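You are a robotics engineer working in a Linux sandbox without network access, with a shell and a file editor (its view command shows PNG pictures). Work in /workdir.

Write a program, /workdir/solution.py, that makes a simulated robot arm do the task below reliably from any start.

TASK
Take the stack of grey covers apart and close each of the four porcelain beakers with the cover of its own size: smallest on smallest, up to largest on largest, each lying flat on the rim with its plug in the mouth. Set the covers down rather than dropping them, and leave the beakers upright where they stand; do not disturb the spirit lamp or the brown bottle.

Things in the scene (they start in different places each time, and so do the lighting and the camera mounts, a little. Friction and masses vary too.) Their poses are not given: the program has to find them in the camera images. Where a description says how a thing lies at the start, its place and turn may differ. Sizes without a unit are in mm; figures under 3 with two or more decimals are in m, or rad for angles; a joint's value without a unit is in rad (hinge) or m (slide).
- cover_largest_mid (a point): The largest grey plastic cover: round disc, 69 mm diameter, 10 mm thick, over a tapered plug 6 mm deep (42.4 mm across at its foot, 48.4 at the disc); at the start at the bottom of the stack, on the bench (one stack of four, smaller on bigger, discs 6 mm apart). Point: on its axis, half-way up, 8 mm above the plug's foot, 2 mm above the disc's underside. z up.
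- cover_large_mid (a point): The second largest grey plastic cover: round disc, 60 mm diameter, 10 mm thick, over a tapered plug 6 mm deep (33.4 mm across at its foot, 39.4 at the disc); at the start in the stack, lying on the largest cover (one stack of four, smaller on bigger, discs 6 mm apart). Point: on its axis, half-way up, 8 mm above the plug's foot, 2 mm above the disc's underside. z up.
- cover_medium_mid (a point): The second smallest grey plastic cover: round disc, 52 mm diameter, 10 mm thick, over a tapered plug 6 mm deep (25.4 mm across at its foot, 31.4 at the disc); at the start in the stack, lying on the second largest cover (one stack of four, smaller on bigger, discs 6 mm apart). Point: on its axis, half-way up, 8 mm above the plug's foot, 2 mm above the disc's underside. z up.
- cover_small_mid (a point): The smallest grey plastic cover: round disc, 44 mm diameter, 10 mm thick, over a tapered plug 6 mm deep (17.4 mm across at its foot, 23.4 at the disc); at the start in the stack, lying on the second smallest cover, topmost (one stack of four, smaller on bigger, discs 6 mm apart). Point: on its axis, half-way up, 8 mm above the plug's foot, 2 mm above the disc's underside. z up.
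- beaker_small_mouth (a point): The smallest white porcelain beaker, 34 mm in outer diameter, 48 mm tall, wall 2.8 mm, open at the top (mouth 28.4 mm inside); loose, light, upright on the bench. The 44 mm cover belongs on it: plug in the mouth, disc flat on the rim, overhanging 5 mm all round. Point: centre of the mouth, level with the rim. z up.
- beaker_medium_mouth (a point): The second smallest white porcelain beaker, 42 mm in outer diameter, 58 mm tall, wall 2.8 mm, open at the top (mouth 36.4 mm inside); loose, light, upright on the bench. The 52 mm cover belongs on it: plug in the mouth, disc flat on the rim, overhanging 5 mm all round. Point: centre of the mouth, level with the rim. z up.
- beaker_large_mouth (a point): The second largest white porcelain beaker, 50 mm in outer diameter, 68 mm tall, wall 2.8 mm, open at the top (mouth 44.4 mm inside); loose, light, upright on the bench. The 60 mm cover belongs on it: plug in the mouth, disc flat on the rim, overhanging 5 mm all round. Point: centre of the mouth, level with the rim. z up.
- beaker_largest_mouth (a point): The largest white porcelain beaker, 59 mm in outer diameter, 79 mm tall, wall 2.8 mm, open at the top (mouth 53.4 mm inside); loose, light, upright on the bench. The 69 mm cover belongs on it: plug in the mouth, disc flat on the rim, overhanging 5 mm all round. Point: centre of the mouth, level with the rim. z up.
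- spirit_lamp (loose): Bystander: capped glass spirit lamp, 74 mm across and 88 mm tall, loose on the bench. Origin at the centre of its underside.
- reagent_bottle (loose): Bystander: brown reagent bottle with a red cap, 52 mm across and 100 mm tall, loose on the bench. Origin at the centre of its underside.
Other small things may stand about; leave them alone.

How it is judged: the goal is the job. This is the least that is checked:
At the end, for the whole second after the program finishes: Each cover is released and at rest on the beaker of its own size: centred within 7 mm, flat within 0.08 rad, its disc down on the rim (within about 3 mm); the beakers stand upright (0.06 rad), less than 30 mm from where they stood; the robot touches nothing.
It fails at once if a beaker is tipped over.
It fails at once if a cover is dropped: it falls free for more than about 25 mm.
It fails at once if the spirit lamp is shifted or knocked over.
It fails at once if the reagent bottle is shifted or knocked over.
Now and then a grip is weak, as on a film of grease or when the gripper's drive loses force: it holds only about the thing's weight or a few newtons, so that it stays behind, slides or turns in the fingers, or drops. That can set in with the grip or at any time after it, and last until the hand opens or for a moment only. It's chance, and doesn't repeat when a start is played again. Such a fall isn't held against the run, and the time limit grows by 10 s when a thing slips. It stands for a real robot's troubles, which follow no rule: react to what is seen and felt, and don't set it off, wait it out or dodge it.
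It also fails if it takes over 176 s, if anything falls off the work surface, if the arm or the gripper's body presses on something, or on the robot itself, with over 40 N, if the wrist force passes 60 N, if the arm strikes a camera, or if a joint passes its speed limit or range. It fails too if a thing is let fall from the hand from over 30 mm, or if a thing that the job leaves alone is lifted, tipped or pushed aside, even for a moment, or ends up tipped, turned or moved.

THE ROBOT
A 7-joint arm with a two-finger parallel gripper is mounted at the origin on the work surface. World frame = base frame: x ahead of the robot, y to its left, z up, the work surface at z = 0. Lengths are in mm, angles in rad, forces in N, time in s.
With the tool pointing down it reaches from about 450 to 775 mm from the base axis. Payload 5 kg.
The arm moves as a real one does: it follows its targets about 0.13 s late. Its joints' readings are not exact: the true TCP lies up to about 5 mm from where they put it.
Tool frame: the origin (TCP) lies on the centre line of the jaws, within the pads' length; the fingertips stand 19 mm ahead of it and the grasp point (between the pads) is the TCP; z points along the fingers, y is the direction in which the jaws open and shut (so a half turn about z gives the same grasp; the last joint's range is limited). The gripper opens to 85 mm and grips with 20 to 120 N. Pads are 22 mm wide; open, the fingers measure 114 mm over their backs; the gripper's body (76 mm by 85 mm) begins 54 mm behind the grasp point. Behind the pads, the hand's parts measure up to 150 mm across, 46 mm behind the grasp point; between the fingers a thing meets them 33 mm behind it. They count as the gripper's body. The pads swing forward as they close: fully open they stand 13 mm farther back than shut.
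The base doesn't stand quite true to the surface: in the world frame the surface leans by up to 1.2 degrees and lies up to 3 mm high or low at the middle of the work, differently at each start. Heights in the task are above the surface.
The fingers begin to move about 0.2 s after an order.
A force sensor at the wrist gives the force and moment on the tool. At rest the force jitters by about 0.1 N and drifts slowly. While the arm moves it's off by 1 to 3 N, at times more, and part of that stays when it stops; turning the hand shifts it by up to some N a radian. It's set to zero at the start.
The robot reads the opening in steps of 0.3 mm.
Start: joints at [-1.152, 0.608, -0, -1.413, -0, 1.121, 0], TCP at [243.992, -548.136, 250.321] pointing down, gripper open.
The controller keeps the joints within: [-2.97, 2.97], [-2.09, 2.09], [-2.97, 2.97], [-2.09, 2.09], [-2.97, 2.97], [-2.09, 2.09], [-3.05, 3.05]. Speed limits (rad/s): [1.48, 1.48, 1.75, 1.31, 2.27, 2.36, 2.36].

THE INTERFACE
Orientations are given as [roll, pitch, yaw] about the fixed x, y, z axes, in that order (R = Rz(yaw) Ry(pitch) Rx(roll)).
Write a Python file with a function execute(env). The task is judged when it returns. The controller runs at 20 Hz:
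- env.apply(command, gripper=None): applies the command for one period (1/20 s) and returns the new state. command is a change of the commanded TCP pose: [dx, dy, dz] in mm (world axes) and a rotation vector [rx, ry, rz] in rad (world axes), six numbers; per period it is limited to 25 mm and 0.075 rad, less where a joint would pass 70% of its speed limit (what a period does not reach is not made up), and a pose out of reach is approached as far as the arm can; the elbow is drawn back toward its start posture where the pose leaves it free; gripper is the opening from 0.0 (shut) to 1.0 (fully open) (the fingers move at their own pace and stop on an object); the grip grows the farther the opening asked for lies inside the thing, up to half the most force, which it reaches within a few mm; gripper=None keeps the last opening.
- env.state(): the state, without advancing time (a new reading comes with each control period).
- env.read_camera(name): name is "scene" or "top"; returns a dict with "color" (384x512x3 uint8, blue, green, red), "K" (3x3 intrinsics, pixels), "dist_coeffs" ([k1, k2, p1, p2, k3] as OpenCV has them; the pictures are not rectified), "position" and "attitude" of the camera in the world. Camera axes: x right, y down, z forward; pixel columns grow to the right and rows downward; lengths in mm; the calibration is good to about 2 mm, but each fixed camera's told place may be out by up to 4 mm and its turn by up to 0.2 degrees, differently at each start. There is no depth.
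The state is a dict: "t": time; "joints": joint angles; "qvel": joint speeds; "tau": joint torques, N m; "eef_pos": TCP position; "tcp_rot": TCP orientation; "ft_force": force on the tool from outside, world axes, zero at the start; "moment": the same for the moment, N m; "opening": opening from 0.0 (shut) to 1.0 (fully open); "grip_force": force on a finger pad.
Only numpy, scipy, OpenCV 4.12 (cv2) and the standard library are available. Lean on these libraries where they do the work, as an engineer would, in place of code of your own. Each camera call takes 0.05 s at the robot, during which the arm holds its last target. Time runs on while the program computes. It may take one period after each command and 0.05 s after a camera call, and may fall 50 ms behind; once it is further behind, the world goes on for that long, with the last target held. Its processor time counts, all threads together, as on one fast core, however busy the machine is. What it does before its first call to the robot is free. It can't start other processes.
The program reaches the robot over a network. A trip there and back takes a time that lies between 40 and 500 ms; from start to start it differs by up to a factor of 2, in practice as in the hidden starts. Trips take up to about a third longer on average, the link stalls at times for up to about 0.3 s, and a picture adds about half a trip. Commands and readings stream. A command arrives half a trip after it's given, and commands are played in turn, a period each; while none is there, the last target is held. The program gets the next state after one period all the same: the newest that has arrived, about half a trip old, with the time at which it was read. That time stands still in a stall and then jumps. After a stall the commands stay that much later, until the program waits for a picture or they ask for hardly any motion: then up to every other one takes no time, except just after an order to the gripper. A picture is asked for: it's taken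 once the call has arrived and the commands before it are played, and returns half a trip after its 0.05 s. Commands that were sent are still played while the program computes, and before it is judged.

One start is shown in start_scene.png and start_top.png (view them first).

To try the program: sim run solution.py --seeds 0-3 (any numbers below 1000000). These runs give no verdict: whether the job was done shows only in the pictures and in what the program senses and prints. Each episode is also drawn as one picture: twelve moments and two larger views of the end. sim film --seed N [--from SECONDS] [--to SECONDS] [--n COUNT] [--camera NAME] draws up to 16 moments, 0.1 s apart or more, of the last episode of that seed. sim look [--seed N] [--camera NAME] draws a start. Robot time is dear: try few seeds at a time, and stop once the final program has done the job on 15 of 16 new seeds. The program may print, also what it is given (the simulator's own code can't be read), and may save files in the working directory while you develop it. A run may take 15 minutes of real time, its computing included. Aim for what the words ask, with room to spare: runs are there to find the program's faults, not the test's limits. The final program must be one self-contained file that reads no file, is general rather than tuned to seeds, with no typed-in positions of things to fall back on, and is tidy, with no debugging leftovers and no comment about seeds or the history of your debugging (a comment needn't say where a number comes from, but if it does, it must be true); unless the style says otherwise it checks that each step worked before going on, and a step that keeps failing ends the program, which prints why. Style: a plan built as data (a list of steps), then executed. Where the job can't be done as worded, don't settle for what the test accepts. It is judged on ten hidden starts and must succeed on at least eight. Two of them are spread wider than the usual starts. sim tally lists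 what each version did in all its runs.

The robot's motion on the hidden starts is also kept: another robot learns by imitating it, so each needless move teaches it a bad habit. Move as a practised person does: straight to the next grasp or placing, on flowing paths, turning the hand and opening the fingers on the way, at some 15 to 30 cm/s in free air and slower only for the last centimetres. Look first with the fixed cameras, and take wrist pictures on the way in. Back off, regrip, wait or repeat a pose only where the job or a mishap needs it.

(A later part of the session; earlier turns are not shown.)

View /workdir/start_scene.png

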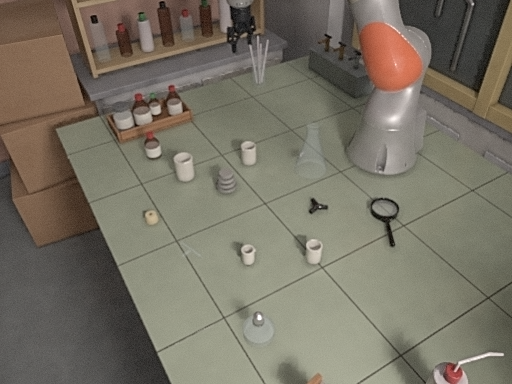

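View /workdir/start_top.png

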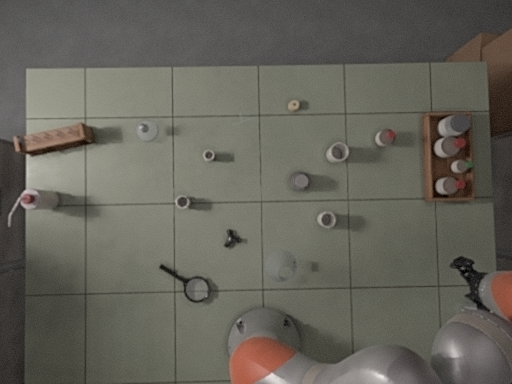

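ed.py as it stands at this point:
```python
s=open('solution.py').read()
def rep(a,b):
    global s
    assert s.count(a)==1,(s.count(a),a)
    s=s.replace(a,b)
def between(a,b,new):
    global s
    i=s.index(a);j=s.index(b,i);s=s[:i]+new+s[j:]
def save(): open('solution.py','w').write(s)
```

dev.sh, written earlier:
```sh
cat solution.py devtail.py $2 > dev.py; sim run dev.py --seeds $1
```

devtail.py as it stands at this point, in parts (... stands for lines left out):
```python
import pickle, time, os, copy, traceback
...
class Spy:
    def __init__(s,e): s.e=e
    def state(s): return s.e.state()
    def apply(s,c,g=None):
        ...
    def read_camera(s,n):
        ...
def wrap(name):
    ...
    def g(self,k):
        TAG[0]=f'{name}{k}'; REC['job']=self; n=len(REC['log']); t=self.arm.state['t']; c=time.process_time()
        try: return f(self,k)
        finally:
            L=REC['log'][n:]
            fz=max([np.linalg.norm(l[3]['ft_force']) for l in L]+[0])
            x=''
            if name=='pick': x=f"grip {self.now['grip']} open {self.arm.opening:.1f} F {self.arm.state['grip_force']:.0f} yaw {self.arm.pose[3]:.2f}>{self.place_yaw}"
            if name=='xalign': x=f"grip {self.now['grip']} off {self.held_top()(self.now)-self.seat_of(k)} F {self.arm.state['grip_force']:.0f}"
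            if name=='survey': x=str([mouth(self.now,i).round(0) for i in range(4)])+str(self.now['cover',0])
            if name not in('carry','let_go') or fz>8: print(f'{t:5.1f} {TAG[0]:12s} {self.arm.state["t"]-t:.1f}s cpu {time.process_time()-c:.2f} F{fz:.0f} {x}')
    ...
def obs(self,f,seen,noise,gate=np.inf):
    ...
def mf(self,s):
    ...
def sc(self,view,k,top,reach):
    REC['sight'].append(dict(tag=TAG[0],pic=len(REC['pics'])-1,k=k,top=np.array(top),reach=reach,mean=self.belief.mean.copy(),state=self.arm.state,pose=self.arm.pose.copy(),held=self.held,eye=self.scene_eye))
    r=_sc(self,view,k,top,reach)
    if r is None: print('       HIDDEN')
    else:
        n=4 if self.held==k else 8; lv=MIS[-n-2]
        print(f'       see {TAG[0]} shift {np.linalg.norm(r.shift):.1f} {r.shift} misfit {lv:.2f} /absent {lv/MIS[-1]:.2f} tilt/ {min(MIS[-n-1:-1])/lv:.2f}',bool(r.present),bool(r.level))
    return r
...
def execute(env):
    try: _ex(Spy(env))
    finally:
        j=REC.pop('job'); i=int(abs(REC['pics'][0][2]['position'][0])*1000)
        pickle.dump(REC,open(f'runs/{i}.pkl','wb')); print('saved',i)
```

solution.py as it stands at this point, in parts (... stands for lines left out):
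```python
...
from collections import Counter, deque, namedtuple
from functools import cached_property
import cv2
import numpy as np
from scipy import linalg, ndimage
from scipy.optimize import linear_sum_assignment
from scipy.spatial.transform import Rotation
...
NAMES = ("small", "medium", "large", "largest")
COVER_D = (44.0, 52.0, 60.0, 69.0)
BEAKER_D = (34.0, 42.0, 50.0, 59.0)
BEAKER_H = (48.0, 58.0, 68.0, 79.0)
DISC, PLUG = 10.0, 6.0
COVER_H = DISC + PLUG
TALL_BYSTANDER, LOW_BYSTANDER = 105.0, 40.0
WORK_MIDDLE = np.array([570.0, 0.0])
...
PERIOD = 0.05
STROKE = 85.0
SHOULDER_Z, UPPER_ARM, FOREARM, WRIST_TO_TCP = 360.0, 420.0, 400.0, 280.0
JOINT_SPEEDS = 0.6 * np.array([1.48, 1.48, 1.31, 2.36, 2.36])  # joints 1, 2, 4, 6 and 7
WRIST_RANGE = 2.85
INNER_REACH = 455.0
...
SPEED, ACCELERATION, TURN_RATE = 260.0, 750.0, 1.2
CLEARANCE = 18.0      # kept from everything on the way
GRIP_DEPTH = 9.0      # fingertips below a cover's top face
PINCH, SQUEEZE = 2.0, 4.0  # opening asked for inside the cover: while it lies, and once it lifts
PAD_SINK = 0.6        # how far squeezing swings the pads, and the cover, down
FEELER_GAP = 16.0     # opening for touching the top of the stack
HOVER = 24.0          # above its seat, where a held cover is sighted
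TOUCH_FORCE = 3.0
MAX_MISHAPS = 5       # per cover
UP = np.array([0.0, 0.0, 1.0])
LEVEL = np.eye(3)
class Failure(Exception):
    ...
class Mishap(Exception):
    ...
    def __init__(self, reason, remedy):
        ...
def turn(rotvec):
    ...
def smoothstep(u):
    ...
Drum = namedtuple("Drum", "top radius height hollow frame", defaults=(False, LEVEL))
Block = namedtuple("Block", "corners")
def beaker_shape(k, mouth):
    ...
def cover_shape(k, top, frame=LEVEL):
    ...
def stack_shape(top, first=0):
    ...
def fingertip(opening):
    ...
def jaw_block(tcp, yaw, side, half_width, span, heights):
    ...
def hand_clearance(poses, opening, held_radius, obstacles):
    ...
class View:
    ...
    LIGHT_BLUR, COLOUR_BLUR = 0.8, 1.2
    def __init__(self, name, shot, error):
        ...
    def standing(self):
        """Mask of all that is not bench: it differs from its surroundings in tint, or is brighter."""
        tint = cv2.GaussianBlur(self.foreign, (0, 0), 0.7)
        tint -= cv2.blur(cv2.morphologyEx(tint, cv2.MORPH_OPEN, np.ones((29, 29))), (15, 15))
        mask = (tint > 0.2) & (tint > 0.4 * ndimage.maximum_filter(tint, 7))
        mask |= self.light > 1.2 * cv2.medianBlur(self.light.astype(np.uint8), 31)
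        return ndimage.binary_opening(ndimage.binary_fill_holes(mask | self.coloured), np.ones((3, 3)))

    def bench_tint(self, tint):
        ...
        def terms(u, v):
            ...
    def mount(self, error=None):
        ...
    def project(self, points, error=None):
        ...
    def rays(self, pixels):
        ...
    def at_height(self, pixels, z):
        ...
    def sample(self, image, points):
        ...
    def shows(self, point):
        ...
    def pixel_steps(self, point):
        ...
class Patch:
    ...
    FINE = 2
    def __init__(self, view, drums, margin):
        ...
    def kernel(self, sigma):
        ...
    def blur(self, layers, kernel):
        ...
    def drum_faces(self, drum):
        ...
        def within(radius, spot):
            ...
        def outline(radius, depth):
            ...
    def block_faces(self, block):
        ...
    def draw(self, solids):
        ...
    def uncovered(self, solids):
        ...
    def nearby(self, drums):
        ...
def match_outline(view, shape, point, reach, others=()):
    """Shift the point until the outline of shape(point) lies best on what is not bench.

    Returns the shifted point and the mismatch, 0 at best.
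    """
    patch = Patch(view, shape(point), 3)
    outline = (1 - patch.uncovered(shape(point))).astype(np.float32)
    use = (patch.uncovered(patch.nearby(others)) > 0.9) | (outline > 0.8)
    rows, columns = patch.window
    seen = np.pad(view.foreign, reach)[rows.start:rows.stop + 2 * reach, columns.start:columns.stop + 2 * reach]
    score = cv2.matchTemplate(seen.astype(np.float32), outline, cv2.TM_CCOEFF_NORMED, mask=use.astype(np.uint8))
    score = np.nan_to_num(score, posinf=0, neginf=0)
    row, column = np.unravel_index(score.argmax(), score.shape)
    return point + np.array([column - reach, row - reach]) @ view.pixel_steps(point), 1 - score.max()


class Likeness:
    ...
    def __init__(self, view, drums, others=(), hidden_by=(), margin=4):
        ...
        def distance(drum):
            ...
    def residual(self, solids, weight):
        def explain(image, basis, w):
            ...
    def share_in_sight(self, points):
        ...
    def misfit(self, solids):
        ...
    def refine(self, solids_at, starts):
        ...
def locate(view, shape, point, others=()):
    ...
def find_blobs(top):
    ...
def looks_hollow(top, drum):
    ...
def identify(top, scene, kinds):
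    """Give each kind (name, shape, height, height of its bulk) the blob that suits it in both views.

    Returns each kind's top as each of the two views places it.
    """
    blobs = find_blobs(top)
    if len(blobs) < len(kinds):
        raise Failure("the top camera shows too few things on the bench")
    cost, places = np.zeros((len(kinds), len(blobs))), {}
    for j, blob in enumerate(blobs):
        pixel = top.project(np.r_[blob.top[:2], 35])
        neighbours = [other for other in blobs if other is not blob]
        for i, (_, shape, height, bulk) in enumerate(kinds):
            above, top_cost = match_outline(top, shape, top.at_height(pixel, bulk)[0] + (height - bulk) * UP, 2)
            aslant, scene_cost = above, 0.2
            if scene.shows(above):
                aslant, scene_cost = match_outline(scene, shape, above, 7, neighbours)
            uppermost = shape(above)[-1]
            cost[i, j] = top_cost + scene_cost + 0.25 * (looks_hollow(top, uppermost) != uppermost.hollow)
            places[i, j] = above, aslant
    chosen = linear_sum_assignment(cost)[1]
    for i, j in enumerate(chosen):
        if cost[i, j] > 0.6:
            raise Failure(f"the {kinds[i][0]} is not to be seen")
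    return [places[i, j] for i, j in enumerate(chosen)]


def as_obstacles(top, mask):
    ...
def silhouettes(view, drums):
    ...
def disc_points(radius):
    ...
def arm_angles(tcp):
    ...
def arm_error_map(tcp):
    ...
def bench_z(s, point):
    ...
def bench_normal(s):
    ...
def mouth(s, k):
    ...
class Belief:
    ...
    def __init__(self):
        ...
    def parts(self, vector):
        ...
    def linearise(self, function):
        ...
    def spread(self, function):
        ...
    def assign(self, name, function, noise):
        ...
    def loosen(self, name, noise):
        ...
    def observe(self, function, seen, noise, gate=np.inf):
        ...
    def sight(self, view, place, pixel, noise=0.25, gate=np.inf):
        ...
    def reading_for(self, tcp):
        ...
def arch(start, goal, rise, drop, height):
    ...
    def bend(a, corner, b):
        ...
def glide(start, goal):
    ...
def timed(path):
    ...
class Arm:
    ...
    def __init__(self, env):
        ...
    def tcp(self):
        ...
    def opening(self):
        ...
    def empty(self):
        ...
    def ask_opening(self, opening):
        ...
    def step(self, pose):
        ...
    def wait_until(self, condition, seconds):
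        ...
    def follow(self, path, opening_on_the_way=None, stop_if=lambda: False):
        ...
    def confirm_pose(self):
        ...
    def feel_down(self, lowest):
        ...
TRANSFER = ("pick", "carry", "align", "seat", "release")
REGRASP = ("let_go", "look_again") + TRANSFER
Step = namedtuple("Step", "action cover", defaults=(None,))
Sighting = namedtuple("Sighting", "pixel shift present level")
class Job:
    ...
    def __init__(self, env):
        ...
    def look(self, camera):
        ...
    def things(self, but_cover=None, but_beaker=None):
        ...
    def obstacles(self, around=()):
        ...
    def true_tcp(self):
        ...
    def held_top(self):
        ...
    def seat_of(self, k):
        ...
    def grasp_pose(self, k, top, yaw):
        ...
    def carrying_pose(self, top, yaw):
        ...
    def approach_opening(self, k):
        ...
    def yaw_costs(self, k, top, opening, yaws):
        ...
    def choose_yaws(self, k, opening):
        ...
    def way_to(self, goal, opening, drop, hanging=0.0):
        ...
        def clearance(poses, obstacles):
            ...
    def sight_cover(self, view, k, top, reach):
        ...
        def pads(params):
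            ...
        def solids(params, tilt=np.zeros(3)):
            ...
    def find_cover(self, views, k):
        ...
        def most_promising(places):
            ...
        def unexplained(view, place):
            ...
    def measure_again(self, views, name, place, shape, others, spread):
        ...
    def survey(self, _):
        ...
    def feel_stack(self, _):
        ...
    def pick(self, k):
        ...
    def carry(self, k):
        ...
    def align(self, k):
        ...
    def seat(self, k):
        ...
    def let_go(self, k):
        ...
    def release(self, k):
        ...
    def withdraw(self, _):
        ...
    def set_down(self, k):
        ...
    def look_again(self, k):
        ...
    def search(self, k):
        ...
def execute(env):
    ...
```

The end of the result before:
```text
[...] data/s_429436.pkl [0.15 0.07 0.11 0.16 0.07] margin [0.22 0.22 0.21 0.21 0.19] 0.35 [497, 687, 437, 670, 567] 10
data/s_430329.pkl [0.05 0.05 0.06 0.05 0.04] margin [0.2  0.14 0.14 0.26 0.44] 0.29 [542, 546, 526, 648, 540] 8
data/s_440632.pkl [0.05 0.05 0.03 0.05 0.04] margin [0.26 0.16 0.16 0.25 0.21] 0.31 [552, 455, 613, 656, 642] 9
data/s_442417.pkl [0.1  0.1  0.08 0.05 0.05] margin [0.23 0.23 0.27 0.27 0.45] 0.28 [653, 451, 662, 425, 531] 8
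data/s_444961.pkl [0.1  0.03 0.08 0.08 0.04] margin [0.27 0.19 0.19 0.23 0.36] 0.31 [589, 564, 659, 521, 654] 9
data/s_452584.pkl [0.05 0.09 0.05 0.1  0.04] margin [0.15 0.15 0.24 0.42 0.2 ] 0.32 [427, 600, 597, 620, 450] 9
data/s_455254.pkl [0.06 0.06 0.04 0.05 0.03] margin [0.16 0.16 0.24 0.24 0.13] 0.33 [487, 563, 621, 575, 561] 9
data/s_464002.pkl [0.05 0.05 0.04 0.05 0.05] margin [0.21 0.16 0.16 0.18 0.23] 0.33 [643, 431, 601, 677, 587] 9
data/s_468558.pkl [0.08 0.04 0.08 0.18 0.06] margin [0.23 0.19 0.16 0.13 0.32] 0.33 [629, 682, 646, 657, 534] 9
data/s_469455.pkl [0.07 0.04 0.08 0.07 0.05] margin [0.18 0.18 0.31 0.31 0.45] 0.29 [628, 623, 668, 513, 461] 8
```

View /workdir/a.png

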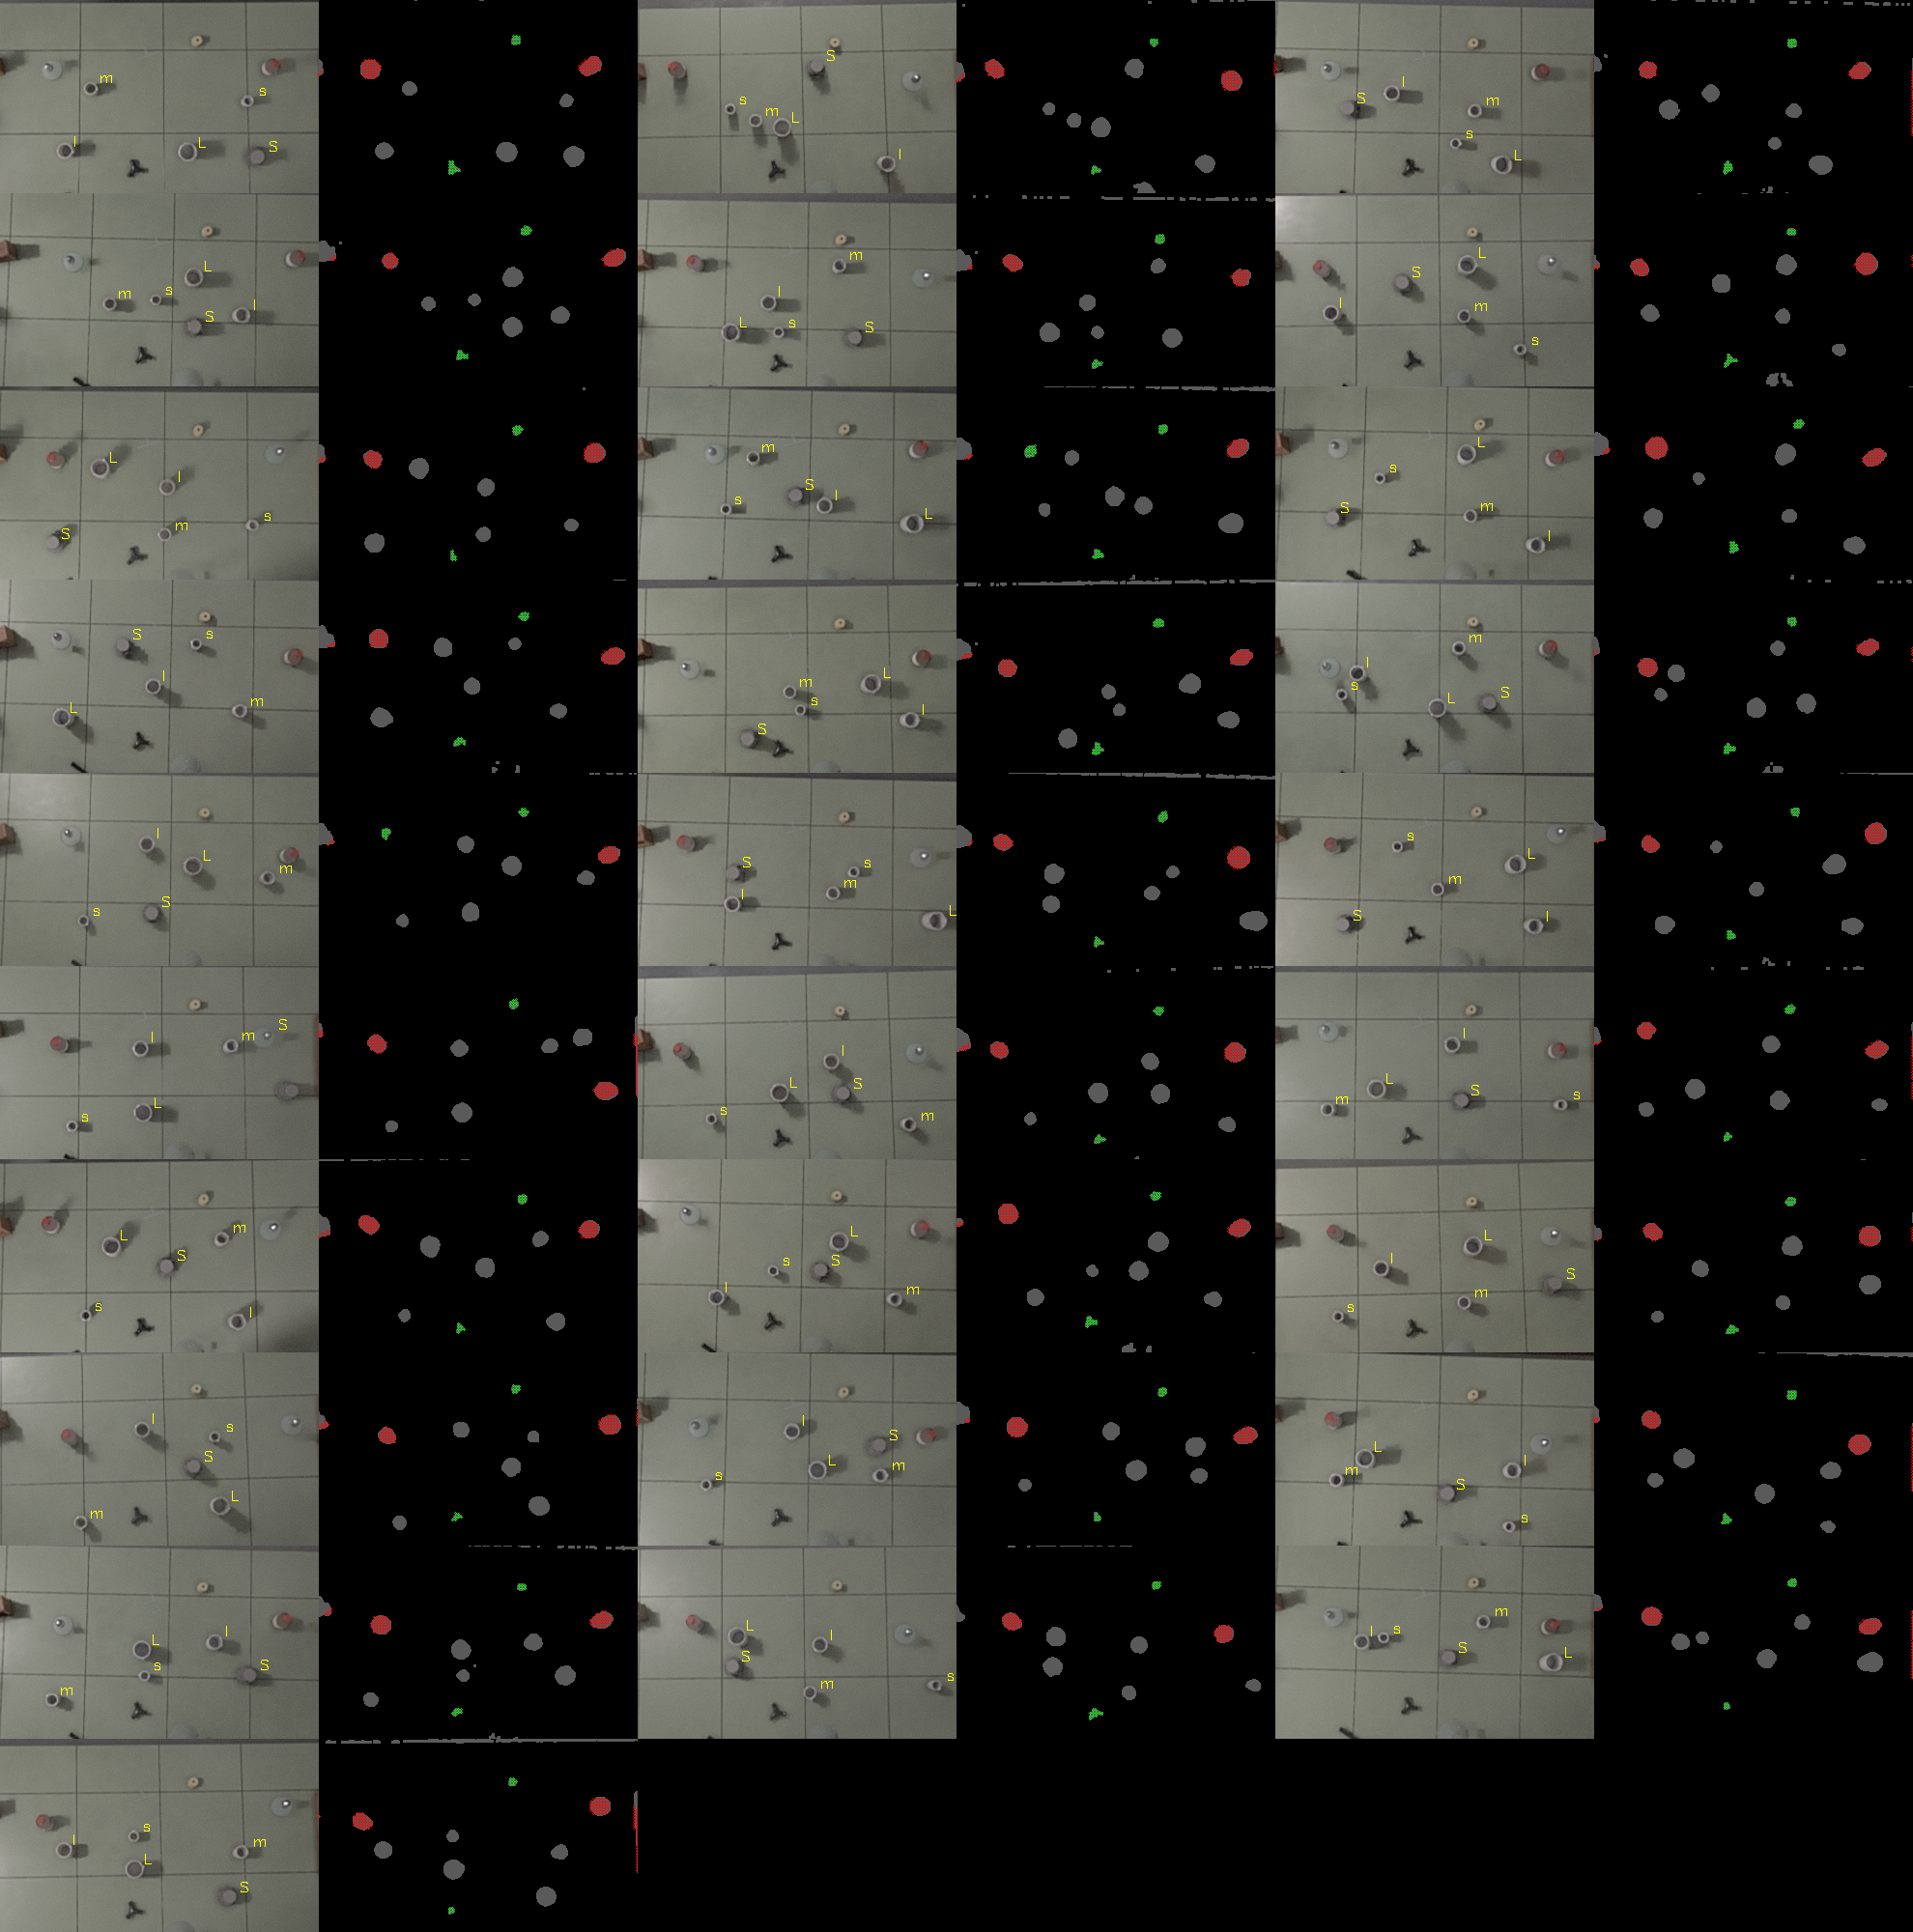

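```bash
cd /workdir; cat > t5.py <<'E'
import pickle,glob
from solution import *
np.set_printoptions(precision=2,suppress=True,linewidth=200)
for f in sorted(glob.glob('data/s*.pkl')):
    d=pickle.load(open(f,'rb'));top=View('top',d['top'][0],np.zeros(7))
    b,g,r=cv2.split(cv2.GaussianBlur(d['top'][0]['color'].astype('f4'),(0,0),1));c=(g-r)/(g+3)
    c=c-top.bench_tint(c);o=[]
    for x in find_blobs(top):
        if x.radius<21 and not 640<x.top[0]<760: continue
        P=np.r_[x.top[:2],35]+disc_points(25 if x.radius>21 else 14)
        o.append(f"{'H' if looks_hollow(top,x) else 'LAMP' if x.top[0]>630 and abs(x.top[1])>340 else 'S'}:{np.median(top.sample(top.foreign,P)):.2f},{np.median(top.sample(c,P)):.3f}")
    print(*sorted(o,reverse=True))
E
python3 t5.py
```

```text
S:0.68,-0.041 S:0.38,-0.022 LAMP:0.33,-0.003 H:0.51,-0.038 H:0.50,-0.021 H:0.45,-0.030 H:0.44,-0.033
S:0.67,-0.042 H:0.67,-0.049 H:0.65,-0.046 H:0.56,-0.022 H:0.52,-0.032 H:0.30,0.005
S:0.69,-0.046 S:0.46,-0.013 LAMP:0.27,0.005 H:0.84,-0.045 H:0.76,-0.043 H:0.65,-0.034 H:0.49,-0.021
S:0.72,-0.043 H:0.71,-0.065 H:0.70,-0.055 H:0.60,-0.027 H:0.52,-0.043 H:0.40,-0.028 H:0.26,0.007
S:0.70,-0.042 S:0.49,-0.009 LAMP:0.31,0.016 H:0.73,-0.043 H:0.67,-0.039 H:0.59,-0.031 H:0.57,-0.029 H:0.40,-0.019
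S:0.71,-0.043 LAMP:0.45,-0.017 H:0.75,-0.046 H:0.67,-0.040 H:0.62,-0.032 H:0.46,-0.015
S:0.63,-0.038 S:0.52,-0.033 S:0.37,-0.023 LAMP:0.29,0.016 H:0.77,-0.062 H:0.72,-0.052 H:0.60,-0.042
S:0.71,-0.043 S:0.56,-0.021 LAMP:0.24,0.010 H:0.50,-0.034 H:0.47,-0.031 H:0.39,-0.024
S:0.75,-0.039 S:0.69,-0.043 LAMP:0.45,-0.015 H:0.84,-0.046 H:0.64,-0.035
S:0.70,-0.043 H:0.82,-0.045 H:0.73,-0.040 H:0.66,-0.030 H:0.47,-0.021 H:0.38,-0.011
S:0.79,-0.040 S:0.70,-0.043 LAMP:0.31,-0.003 H:0.83,-0.046 H:0.63,-0.031
S:0.75,-0.046 LAMP:0.24,0.014 H:0.86,-0.045 H:0.73,-0.041 H:0.66,-0.034 H:0.49,-0.024
S:0.69,-0.046 S:0.63,-0.038 LAMP:0.37,-0.018 H:0.79,-0.066 H:0.67,-0.054
S:0.81,-0.043 S:0.64,-0.040 LAMP:0.45,-0.010 H:0.72,-0.041 H:0.62,-0.029 H:0.50,-0.023
S:0.86,-0.049 S:0.79,-0.041 S:0.61,-0.039 H:0.73,-0.043 H:0.63,-0.033
S:0.65,-0.031 S:0.59,-0.037 LAMP:0.24,0.009 H:0.85,-0.047 H:0.78,-0.043
S:0.75,-0.048 LAMP:0.31,0.008 H:0.67,-0.058 H:0.61,-0.049 H:0.57,-0.039 H:0.38,-0.025
S:0.70,-0.043 S:0.47,-0.026 H:0.57,-0.037 H:0.49,-0.037 H:0.36,-0.023
S:0.71,-0.044 S:0.53,-0.032 LAMP:0.30,0.015 H:0.63,-0.049 H:0.59,-0.040
S:0.72,-0.044 S:0.69,-0.033 H:0.86,-0.049 H:0.74,-0.044
S:0.73,-0.049 LAMP:0.43,-0.008 H:0.85,-0.049 H:0.71,-0.044 H:0.66,-0.032
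S:0.65,-0.039 LAMP:0.36,-0.004 H:0.39,-0.033 H:0.33,-0.025 H:0.30,-0.027
S:0.69,-0.042 S:0.60,-0.030 LAMP:0.28,0.011 H:0.73,-0.039 H:0.66,-0.035 H:0.38,-0.022
S:0.77,-0.041 S:0.73,-0.045 S:0.53,-0.026 LAMP:0.35,0.004 H:0.82,-0.047 H:0.62,-0.031
S:0.69,-0.042 LAMP:0.36,-0.010 H:0.76,-0.040 H:0.73,-0.040 H:0.56,-0.031 H:0.41,-0.021
S:0.63,-0.037 S:0.47,-0.023 LAMP:0.24,0.015 H:0.70,-0.037 H:0.66,-0.038 H:0.61,-0.030
S:0.84,-0.044 S:0.65,-0.038 H:0.66,-0.034 H:0.64,-0.035 H:0.45,-0.022 H:0.30,0.005
S:0.72,-0.044 S:0.65,-0.044 H:0.65,-0.055 H:0.55,-0.046
```

```bash
cd /workdir; python3 - <<'E'
from ed import *
rep("(tint > 0.2)","(tint > 0.13)")
rep('''    rows, columns = patch.window
    seen =''','''    use &= ~ndimage.maximum_filter(view.coloured[patch.window], 7) | (outline > 0.8)
    rows, columns = patch.window
    seen =''')
rep('''            cost[i, j] = top_cost + scene_cost + 0.25 * (looks_hollow(top, uppermost) != uppermost.hollow)
''','''            cost[i, j] = top_cost + scene_cost + 0.25 * (looks_hollow(top, uppermost) != uppermost.hollow)
            if not uppermost.hollow:  # the bench shows through glass, but not through a cover
                cost[i, j] += 1.5 * max(0.6 - np.median(top.sample(top.foreign, blob.top + disc_points(20))), 0)
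''')
save()
E
OPENBLAS_NUM_THREADS=1 python3 t4.py
```

View /workdir/a.png

```text
data/s0.pkl [0.05 0.1  0.12 0.08 0.03] margin [0.2  0.2  0.2  0.25 0.39] 0.28 [663, 689, 543, 424, 511] 9
data/s1.pkl [0.07 0.06 0.05 0.04 0.04] margin [0.26 0.18 0.18 0.23 0.42] 0.28 [626, 552, 461, 504, 713] 9
data/s2.pkl [0.05 0.05 0.06 0.04 0.04] margin [0.17 0.17 0.17 0.24 0.5 ] 0.29 [451, 579, 645, 435, 649] 10
data/s3.pkl [0.06 0.06 0.04 0.05 0.03] margin [0.17 0.17 0.22 0.23 0.44] 0.30 [559, 582, 562, 640, 469] 10
data/s4.pkl [0.05 0.04 0.06 0.08 0.04] margin [0.19 0.19 0.2  0.22 0.71] 0.34 [476, 715, 588, 536, 480] 11
data/s5.pkl [0.04 0.04 0.06 0.05 0.04] margin [0.2  0.16 0.16 0.28 0.24] 0.29 [476, 511, 645, 691, 639] 9
data/s6.pkl [0.05 0.08 0.07 0.14 0.13] margin [0.19 0.17 0.17 0.45 0.45] 0.31 [565, 433, 600, 699, 555] 10
data/s7.pkl [0.16 0.12 0.06 0.05 0.05] margin [0.22 0.23 0.23 0.23 0.62] 0.27 [588, 724, 535, 593, 567] 9
data/s_402341.pkl [0.05 0.06 0.05 0.06 0.08] margin [0.25 0.19 0.18 0.18 0.31] 0.29 [647, 483, 496, 698, 605] 11
data/s_408074.pkl [0.05 0.04 0.04 0.06 0.04] margin [0.21 0.18 0.18 0.18 0.44] 0.28 [711, 528, 551, 573, 715] 10
data/s_408934.pkl [0.05 0.05 0.05 0.05 0.04] margin [0.17 0.17 0.2  0.2  0.34] 0.26 [488, 557, 575, 619, 442] 9
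data/s_412853.pkl [0.04 0.06 0.07 0.04 0.07] margin [0.23 0.17 0.17 0.29 0.42] 0.28 [641, 712, 681, 494, 544] 10
data/s_413290.pkl [0.06 0.05 0.06 0.05 0.05] margin [0.2  0.18 0.18 0.24 0.4 ] 0.24 [512, 663, 691, 612, 450] 8
data/s_417194.pkl [0.05 0.05 0.08 0.05 0.05] margin [0.23 0.14 0.14 0.49 0.15] 0.27 [621, 534, 552, 614, 650] 10
data/s_424560.pkl [0.06 0.06 0.06 0.05 0.08] margin [0.24 0.17 0.17 0.2  0.39] 0.25 [695, 524, 517, 668, 519] 10
data/s_427304.pkl [0.06 0.04 0.07 0.05 0.39] margin [0.25 0.17 0.17 0.24 0.26] 0.23 [486, 701, 650, 425, 675] 8
data/s_427499.pkl [0.06 0.06 0.05 0.04 0.03] margin [0.25 0.19 0.19 0.25 0.44] 0.26 [545, 526, 624, 520, 519] 9
data/s_427809.pkl [0.05 0.1  0.06 0.08 0.05] margin [0.16 0.16 0.23 0.23 0.46] 0.25 [638, 600, 686, 569, 491] 9
data/s_429436.pkl [0.15 0.07 0.11 0.16 0.07] margin [0.22 0.22 0.21 0.21 0.43] 0.29 [497, 687, 437, 670, 567] 10
data/s_430329.pkl [0.05 0.05 0.06 0.05 0.04] margin [0.2  0.14 0.14 0.26 0.42] 0.29 [542, 546, 526, 648, 540] 10
data/s_440632.pkl [0.05 0.05 0.03 0.05 0.04] margin [0.26 0.16 0.16 0.25 0.27] 0.28 [552, 455, 613, 656, 642] 10
data/s_442417.pkl [0.1  0.1  0.08 0.05 0.05] margin [0.23 0.23 0.27 0.27 0.76] 0.27 [653, 451, 662, 425, 531] 9
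data/s_444961.pkl [0.1  0.03 0.08 0.08 0.04] margin [0.27 0.19 0.19 0.23 0.36] 0.27 [589, 564, 659, 521, 654] 9
data/s_452584.pkl [0.05 0.09 0.05 0.1  0.04] margin [0.15 0.15 0.24 0.42 0.42] 0.28 [427, 600, 597, 620, 450] 9
data/s_455254.pkl [0.06 0.06 0.04 0.05 0.03] margin [0.16 0.16 0.24 0.24 0.42] 0.29 [487, 563, 621, 575, 561] 10
data/s_464002.pkl [0.05 0.05 0.04 0.05 0.05] margin [0.21 0.16 0.16 0.18 0.6 ] 0.28 [643, 431, 601, 677, 587] 10
data/s_468558.pkl [0.08 0.04 0.08 0.18 0.06] margin [0.23 0.19 0.16 0.13 0.32] 0.26 [629, 682, 646, 657, 534] 9
data/s_469455.pkl [0.07 0.04 0.09 0.07 0.05] margin [0.18 0.18 0.31 0.31 0.45] 0.26 [628, 623, 668, 513, 461] 9
```

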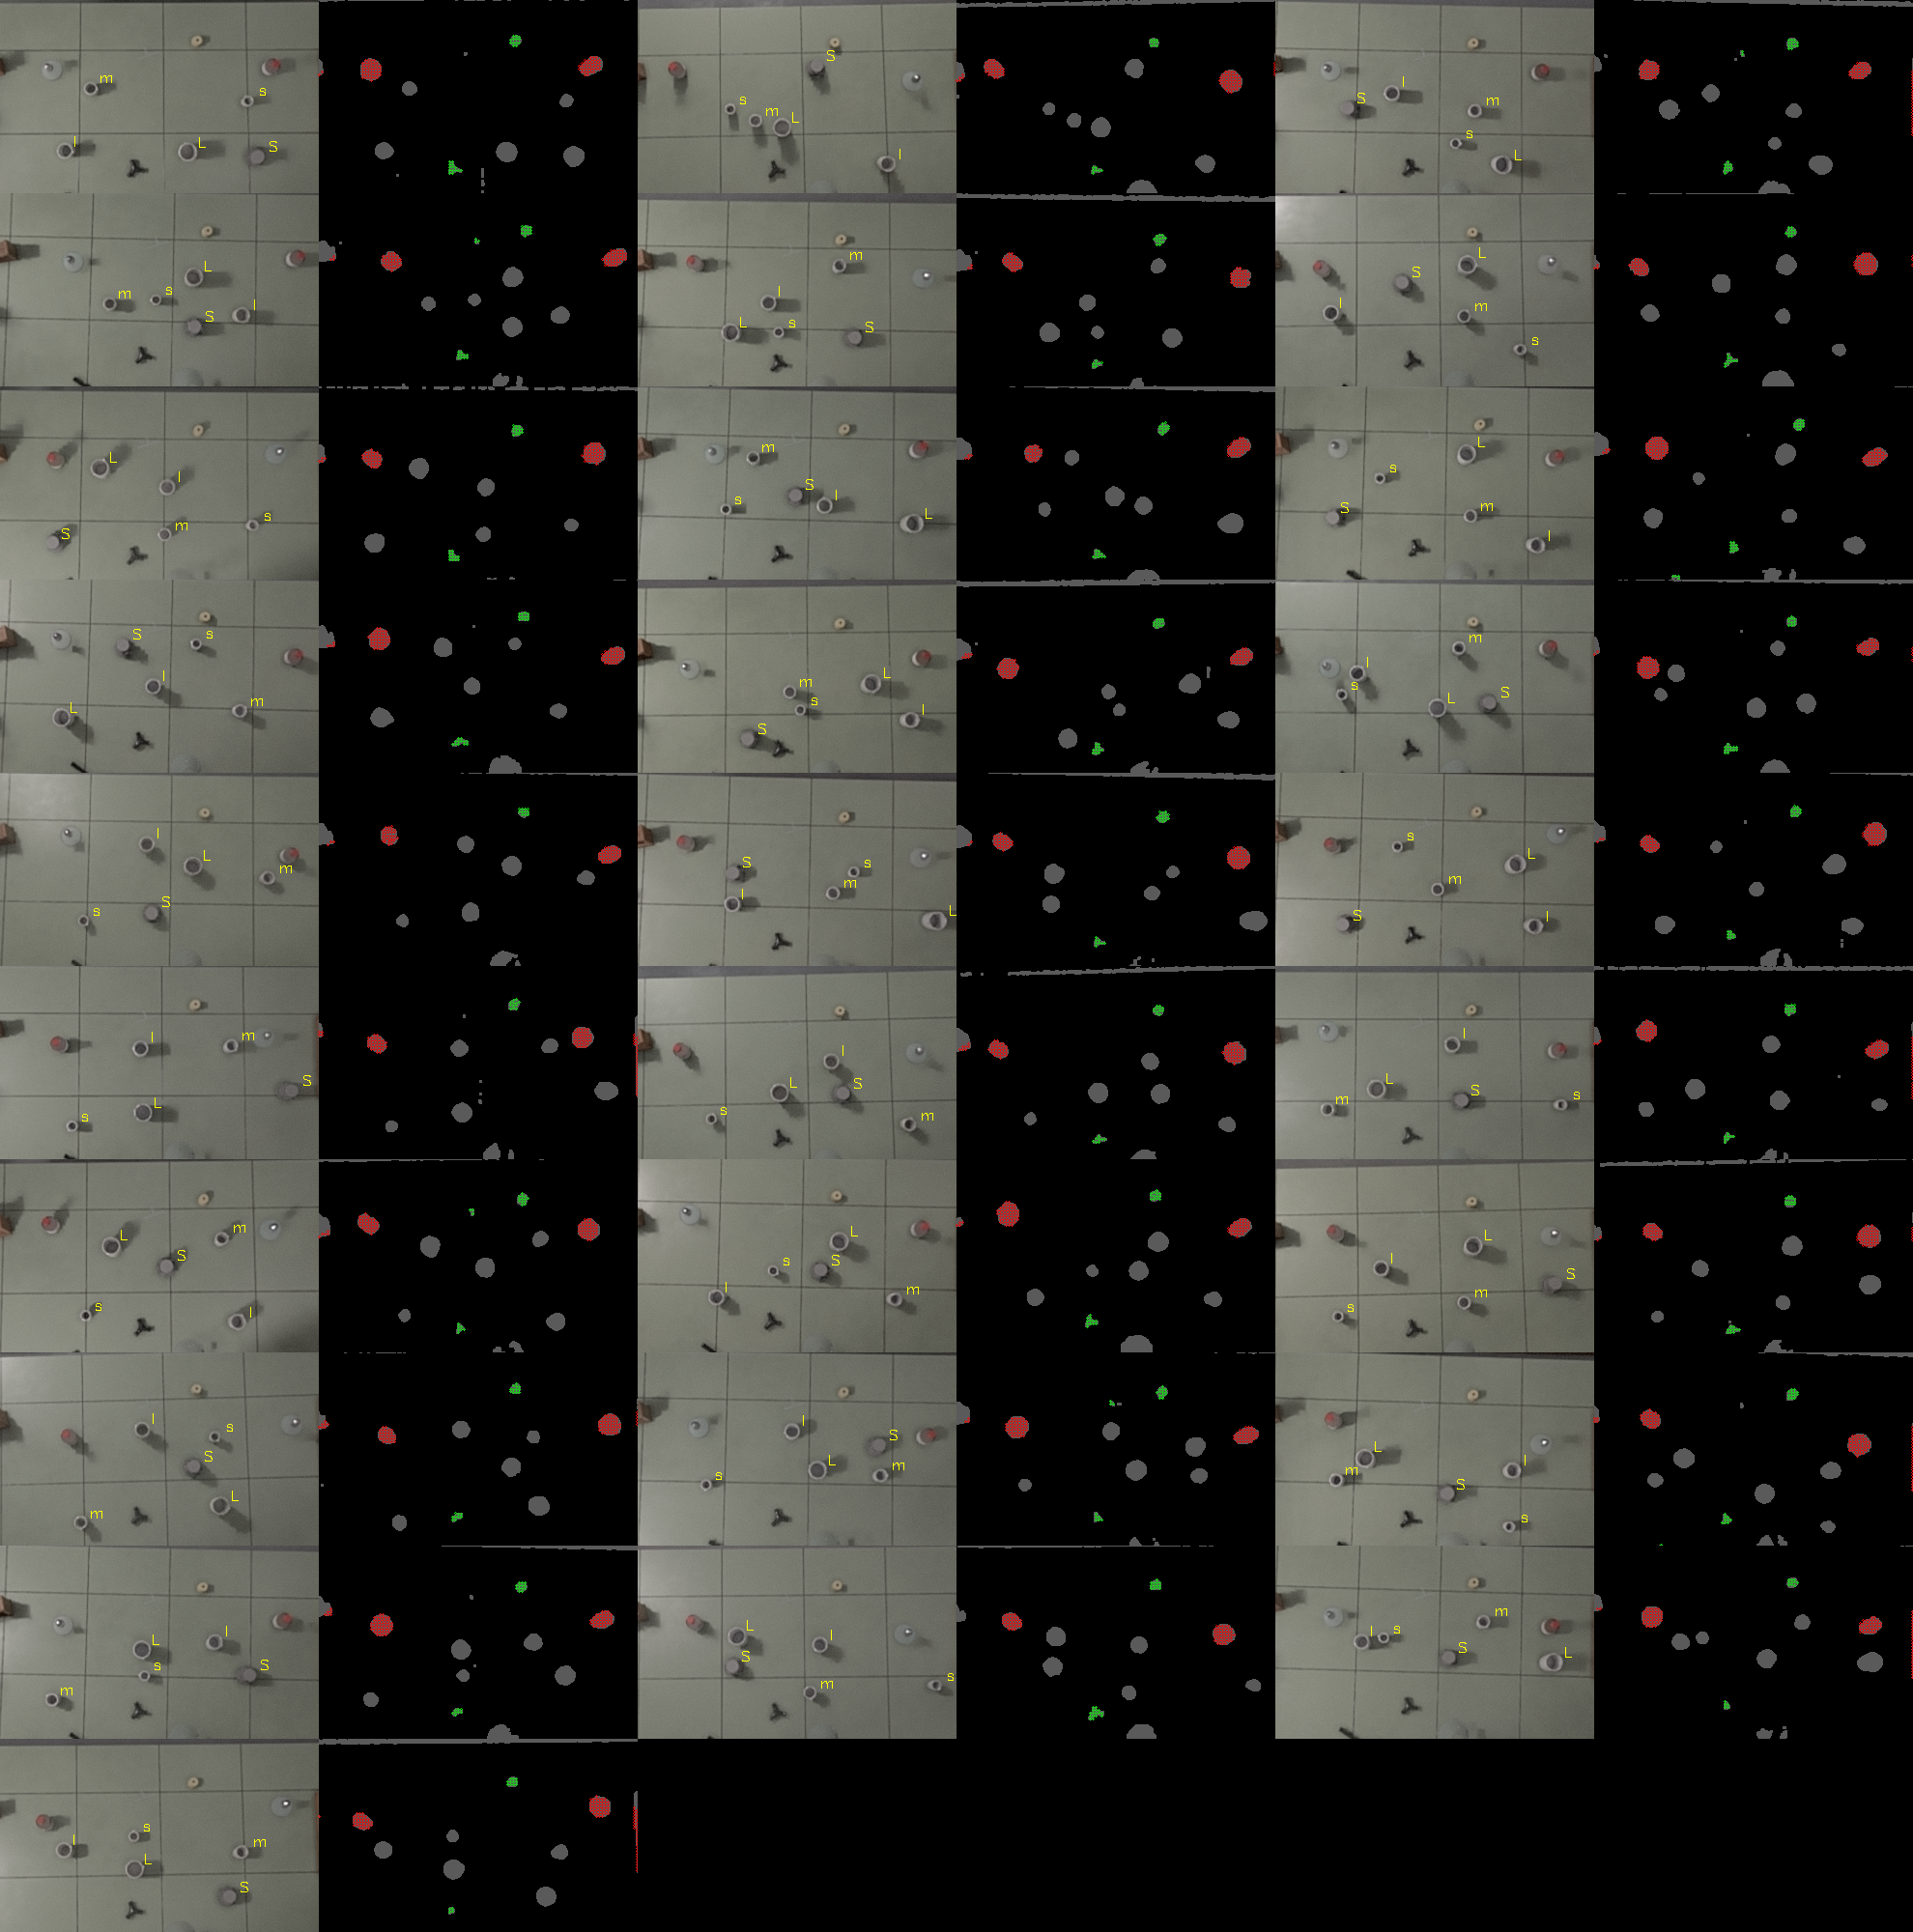

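```bash
cd /workdir; python3 - <<'E'
d=open('devtail.py').read()
d=d.replace("    try: _ex(Spy(env))\n","""    try:
        _ex(Spy(env)); TAG[0]='surveyaudit'; j=REC['job']
        if j.held is None and j.closed:
            j.arm.follow(j.way_to(j.home,j.arm.asked,0)); vs=j.look('top'),j.look('scene'); o=[]
            for k in sorted(j.closed):
                m,c=j.belief.mean.copy(),j.belief.cov.copy()
                j.measure_again(vs,('cover',k),lambda s:s['cover',k],lambda p:cover_shape(k,p),j.things(but_cover=k),8)
                o.append((j.now['cover',k]-j.seat_of(k)).round(1)); j.belief.mean[:]=m; j.belief.cov=c
            print('AUDIT',*o)
""")
d=d.replace("""        return r
Job.sight""","""        return r
Job.sight""")
d=d.replace("print(f'       see {TAG[0]} shift {np.linalg.norm(r.shift):.1f} {r.shift} misfit","print(f'       see {TAG[0]} shift {np.linalg.norm(r.shift):.1f} misfit")
d=d.replace("if name not in('carry','let_go') or fz>8:","if name not in('carry','let_go','align','release','withdraw') or fz>28:")
d=d.replace("""x=f"grip {self.now['grip']} open {self.arm.opening:.1f} F {self.arm.state['grip_force']:.0f} yaw {self.arm.pose[3]:.2f}>{self.place_yaw}\"""","""x=f"yaw {self.arm.pose[3]:.2f}>{self.place_yaw or 0:.2f}"
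            if name=='seat': x=f"gripF {self.arm.state['grip_force']:.0f}\"""")
open('devtail.py','w').write(d)
E
sh dev.sh 6,7,20,25
```

```text
seed 6: ran (55.65 s, 1.89 s of it while the program computed)
  peaks (forces smoothed over 0.04 s; joint_speed as a share of its limit): {'wrist_N': 18.63, 'joint_speed': 0.52}
  printed:
      0.0 surveyNone   0.4s cpu 0.65 F0 [array([ 472., -310.,   47.]), array([437.,  -3.,  60.]), array([600., -11.,  67.]), array([663., 222.,  79.])][403.18 380.9   69.7 ]
           obs feel_stackNone [-1.99] +- [3.11] 
      0.4 feel_stackNone 7.8s cpu 0.12 F20 
      8.2 pick0        1.0s cpu 0.02 F9 yaw -1.94>-1.94
           see align0 shift 1.8 misfit 0.56 /absent 0.49 tilt/ 1.01 True True
           obs align0 [-0.06  0.5 ] +- [0.96 0.59] 
           obs seat0 [-2.99] +- [2.01] 
     12.9 seat0        1.4s cpu 0.02 F8 gripF 58
           see release0 shift 0.6 misfit 0.46 /absent 0.63 tilt/ 1.20 True True
     15.2 pick1        4.2s cpu 0.08 F9 yaw -2.02>-2.02
           see align1 shift 0.9 misfit 0.55 /absent 0.43 tilt/ 1.19 True True
           obs align1 [-0.28  0.08] +- [0.46 0.26] 
           obs seat1 [0.33] +- [0.57] 
     22.0 seat1        2.7s cpu 0.04 F8 gripF 60
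           see release1 shift 1.5 misfit 0.55 /absent 0.70 tilt/ 1.19 True True
     25.4 pick2        3.0s cpu 0.06 F11 yaw -2.02>-2.02
           see align2 shift 0.9 misfit 0.74 /absent 0.50 tilt/ 1.12 True True
           obs align2 [0.09 0.29] +- [0.3  0.31] 
           obs seat2 [-0.67] +- [0.91] 
     31.1 seat2        1.9s cpu 0.03 F9 gripF 63
           see release2 shift 1.0 misfit 0.73 /absent 0.88 tilt/ 1.04 False True
    release, large cover: it does not lie flat on the rim
           obs search2 [-1.09 -0.04] +- [2.54 2.49] 
           obs search2 [-0.21  0.32] +- [0.41 2.04] 
           obs search2 [0.22 0.1 ] +- [0.93 0.92] 
           obs search2 [-0.13  0.34] +- [0.42 0.37] 
           obs search2 [ 0.24 -0.36] +- [0.67 0.67] 
           obs search2 [-0.25  0.52] +- [0.43 0.37] 
     33.6 search2      4.2s cpu 0.61 F3 
     37.8 pick3        5.7s cpu 0.10 F17 yaw -2.02>-2.02
           see align3 shift 2.0 misfit 1.01 /absent 0.69 tilt/ 1.11 True True
           obs align3 [-0.79 -0.03] +- [0.41 0.36] 
           obs seat3 [-0.69] +- [0.83] 
     45.8 seat3        1.8s cpu 0.03 F10 gripF 66
           see release3 shift 1.1 misfit 0.86 /absent 0.80 tilt/ 1.11 True True
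    All four beakers are closed.
    AUDIT [-0.7 -0.1  0.1] [ 0.5  0.8 -1.1] [ 0.5 -0.7 -1.9] [ 0.2 -0.6 -1.4]
    saved 471182
seed 7: ran (38.36 s, 1.21 s of it while the program computed)
  peaks (forces smoothed over 0.04 s; joint_speed as a share of its limit): {'wrist_N': 21.77, 'joint_speed': 0.6}
  printed:
      0.0 surveyNone   0.3s cpu 0.54 F0 [array([506., 289.,  52.]), array([688., 199.,  62.]), array([526., -54.,  68.]), array([ 472., -353.,   75.])][559.66  46.45  65.28]
           obs feel_stackNone [-2.82] +- [2.73] 
      0.3 feel_stackNone 6.5s cpu 0.10 F23 
      6.9 pick0        1.1s cpu 0.02 F6 yaw -2.20>-2.20
           see align0 shift 0.2 misfit 0.85 /absent 0.57 tilt/ 0.98 True True
           obs align0 [0.01 0.06] +- [1.26 0.38] 
      9.9 seat0        3.3s cpu 0.05 F3 gripF 22
           see release0 shift 0.6 misfit 0.78 /absent 0.64 tilt/ 1.05 True True
     13.8 pick1        2.4s cpu 0.05 F13 yaw -2.02>-2.02
           see align1 shift 0.7 misfit 0.85 /absent 0.61 tilt/ 0.98 True True
           obs align1 [0.2 0.2] +- [0.45 0.34] 
           obs seat1 [-1.39] +- [1.09] 
     17.9 seat1        1.6s cpu 0.03 F9 gripF 60
           see release1 shift 0.1 misfit 0.47 /absent 0.50 tilt/ 1.09 True True
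     20.2 pick2        2.2s cpu 0.05 F14 yaw -2.02>-2.02
           see align2 shift 0.8 misfit 0.57 /absent 0.43 tilt/ 1.18 True True
           obs align2 [ 0.26 -0.1 ] +- [0.4  0.27] 
           obs seat2 [0.08] +- [0.61] 
     23.8 seat2        2.2s cpu 0.04 F13 gripF 63
           see release2 shift 1.3 misfit 0.44 /absent 0.54 tilt/ 1.13 True True
     26.5 pick3        1.9s cpu 0.04 F15 yaw -2.02>-2.02
           see align3 shift 2.8 misfit 0.45 /absent 0.42 tilt/ 1.18 True True
           obs align3 [ 0.69 -0.41] +- [0.38 0.34] 
           obs seat3 [-0.3] +- [1.2] 
     31.2 seat3        1.9s cpu 0.03 F13 gripF 66
           see release3 shift 0.8 misfit 0.35 /absent 0.54 tilt/ 1.20 True True
    All four beakers are closed.
    AUDIT [ 0.2 -0.4 -1.2] [-0.7 -0.8 -1.4] [-1.4  0.5 -1.2] [-0.4  1.6 -0. ]
    saved 398553
seed 20: ran (51.51 s, 1.12 s of it while the program computed)
  peaks (forces smoothed over 0.04 s; joint_speed as a share of its limit): {'wrist_N': 52.14, 'joint_speed': 0.55}
  printed:
      0.0 surveyNone   0.5s cpu 0.48 F0 [array([374., 311.,  44.]), array([ 654., -250.,   60.]), array([643.,  73.,  70.]), array([420.,  64.,  76.])][ 495.06 -457.89   62.5 ]
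           obs feel_stackNone [-9.74] +- [3.5] 
      0.5 feel_stackNone 3.4s cpu 0.06 F53 
      3.9 pick0        1.2s cpu 0.02 F6 yaw -2.11>-2.11
           see align0 shift 3.7 misfit 0.75 /absent 0.49 tilt/ 1.10 True True
           obs align0 [-1.22 -0.61] +- [1.16 0.87] 
           obs seat0 [-0.54] +- [2.28] 
      9.3 seat0        2.9s cpu 0.04 F5 gripF 53
           see release0 shift 1.3 misfit 0.45 /absent 0.45 tilt/ 1.22 True True
     12.9 pick1        4.6s cpu 0.10 F11 yaw -1.94>-1.94
           see align1 shift 4.8 misfit 0.45 /absent 0.37 tilt/ 1.20 True True
           obs align1 [-0.01 -1.46] +- [0.64 0.3 ] 
           obs seat1 [1.06] +- [1.05] 
     19.6 seat1        2.6s cpu 0.04 F7 gripF 52
           see release1 shift 0.6 misfit 0.31 /absent 0.45 tilt/ 1.18 True True
     22.9 pick2        2.9s cpu 0.09 F7 yaw -1.94>-1.94
           see align2 shift 0.5 misfit 0.44 /absent 0.31 tilt/ 1.36 True True
           obs align2 [-0.15 -0.11] +- [0.29 0.32] 
           obs seat2 [2.6] +- [0.81] 
     29.1 seat2        3.1s cpu 0.05 F11 gripF 47
           see release2 shift 2.9 misfit 0.41 /absent 0.50 tilt/ 1.25 True True
     33.0 pick3        3.8s cpu 0.09 F11 yaw -2.11>-2.11
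           see align3 shift 1.3 misfit 0.54 /absent 0.39 tilt/ 1.25 True True
           obs align3 [-0.4  -0.19] +- [0.24 0.28] 
           obs seat3 [2.95] +- [0.6] GATED
     40.0 seat3        4.4s cpu 0.07 F8 gripF 44
           see release3 shift 3.2 misfit 0.38 /absent 0.53 tilt/ 1.27 True True
    All four beakers are closed.
    AUDIT [-1.3  0.3 -1.3] [0.4 2.8 2.7] [ 1.2  3.1 -0.2] [ 2.1  3.3 -0.9]
    saved 427304
seed 25: ran (37.82 s, 1.02 s of it while the program computed)
  peaks (forces smoothed over 0.04 s; joint_speed as a share of its limit): {'wrist_N': 23.81, 'joint_speed': 0.59}
  printed:
      0.0 surveyNone   0.3s cpu 0.53 F0 [array([ 627., -176.,   49.]), array([337., 302.,  59.]), array([657.,  80.,  66.]), array([ 383., -183.,   83.])][522.64 -97.58  65.45]
           obs feel_stackNone [-1.99] +- [2.76] 
      0.3 feel_stackNone 5.6s cpu 0.09 F26 
      5.9 pick0        0.9s cpu 0.02 F8 yaw -1.85>-1.85
           see align0 shift 5.4 misfit 0.41 /absent 0.36 tilt/ 1.11 True True
           obs align0 [ 1.64 -0.38] +- [0.99 0.26] 
           obs seat0 [0.07] +- [0.76] 
      8.6 seat0        1.9s cpu 0.03 F14 gripF 59
           see release0 shift 0.9 misfit 0.36 /absent 0.49 tilt/ 1.06 True True
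     11.0 pick1        1.9s cpu 0.04 F9 yaw -2.11>-2.11
           see align1 shift 5.5 misfit 0.55 /absent 0.41 tilt/ 1.17 True True
           obs align1 [-2.01  0.  ] +- [0.75 0.54] 
           obs seat1 [-1.07] +- [1.46] 
     15.6 seat1        2.0s cpu 0.03 F12 gripF 60
           see release1 shift 0.7 misfit 0.49 /absent 0.50 tilt/ 1.12 True True
     18.3 pick2        3.2s cpu 0.07 F9 yaw -2.02>-2.02
           see align2 shift 1.1 misfit 0.55 /absent 0.36 tilt/ 1.30 True True
           obs align2 [ 0.35 -0.15] +- [0.33 0.31] 
           obs seat2 [-0.35] +- [0.97] 
     23.3 seat2        1.8s cpu 0.03 F14 gripF 64
           see release2 shift 0.6 misfit 0.46 /absent 0.46 tilt/ 1.20 True True
     25.7 pick3        2.3s cpu 0.06 F20 yaw -2.02>-2.02
           see align3 shift 0.7 misfit 0.42 /absent 0.36 tilt/ 1.29 True True
           obs align3 [ 0.05 -0.21] +- [0.29 0.25] 
           obs seat3 [-0.41] +- [0.76] 
     29.6 seat3        2.5s cpu 0.04 F8 gripF 66
           see release3 shift 1.0 misfit 0.32 /absent 0.47 tilt/ 1.20 True True
    All four beakers are closed.
    AUDIT [-0.1  0.  -1.5] [-0.4  0.4 -0.7] [-0.2  0.  -0.8] [-0.2  0.8  0. ]
    saved 442417
seed 6 drawn, picture: /workdir/pics/film_42_6.png
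seed 7 drawn, picture: /workdir/pics/film_42_7.png
seed 20 drawn, picture: /workdir/pics/film_42_20.png
seed 25 drawn, picture: /workdir/pics/film_42_25.png
4 run
```

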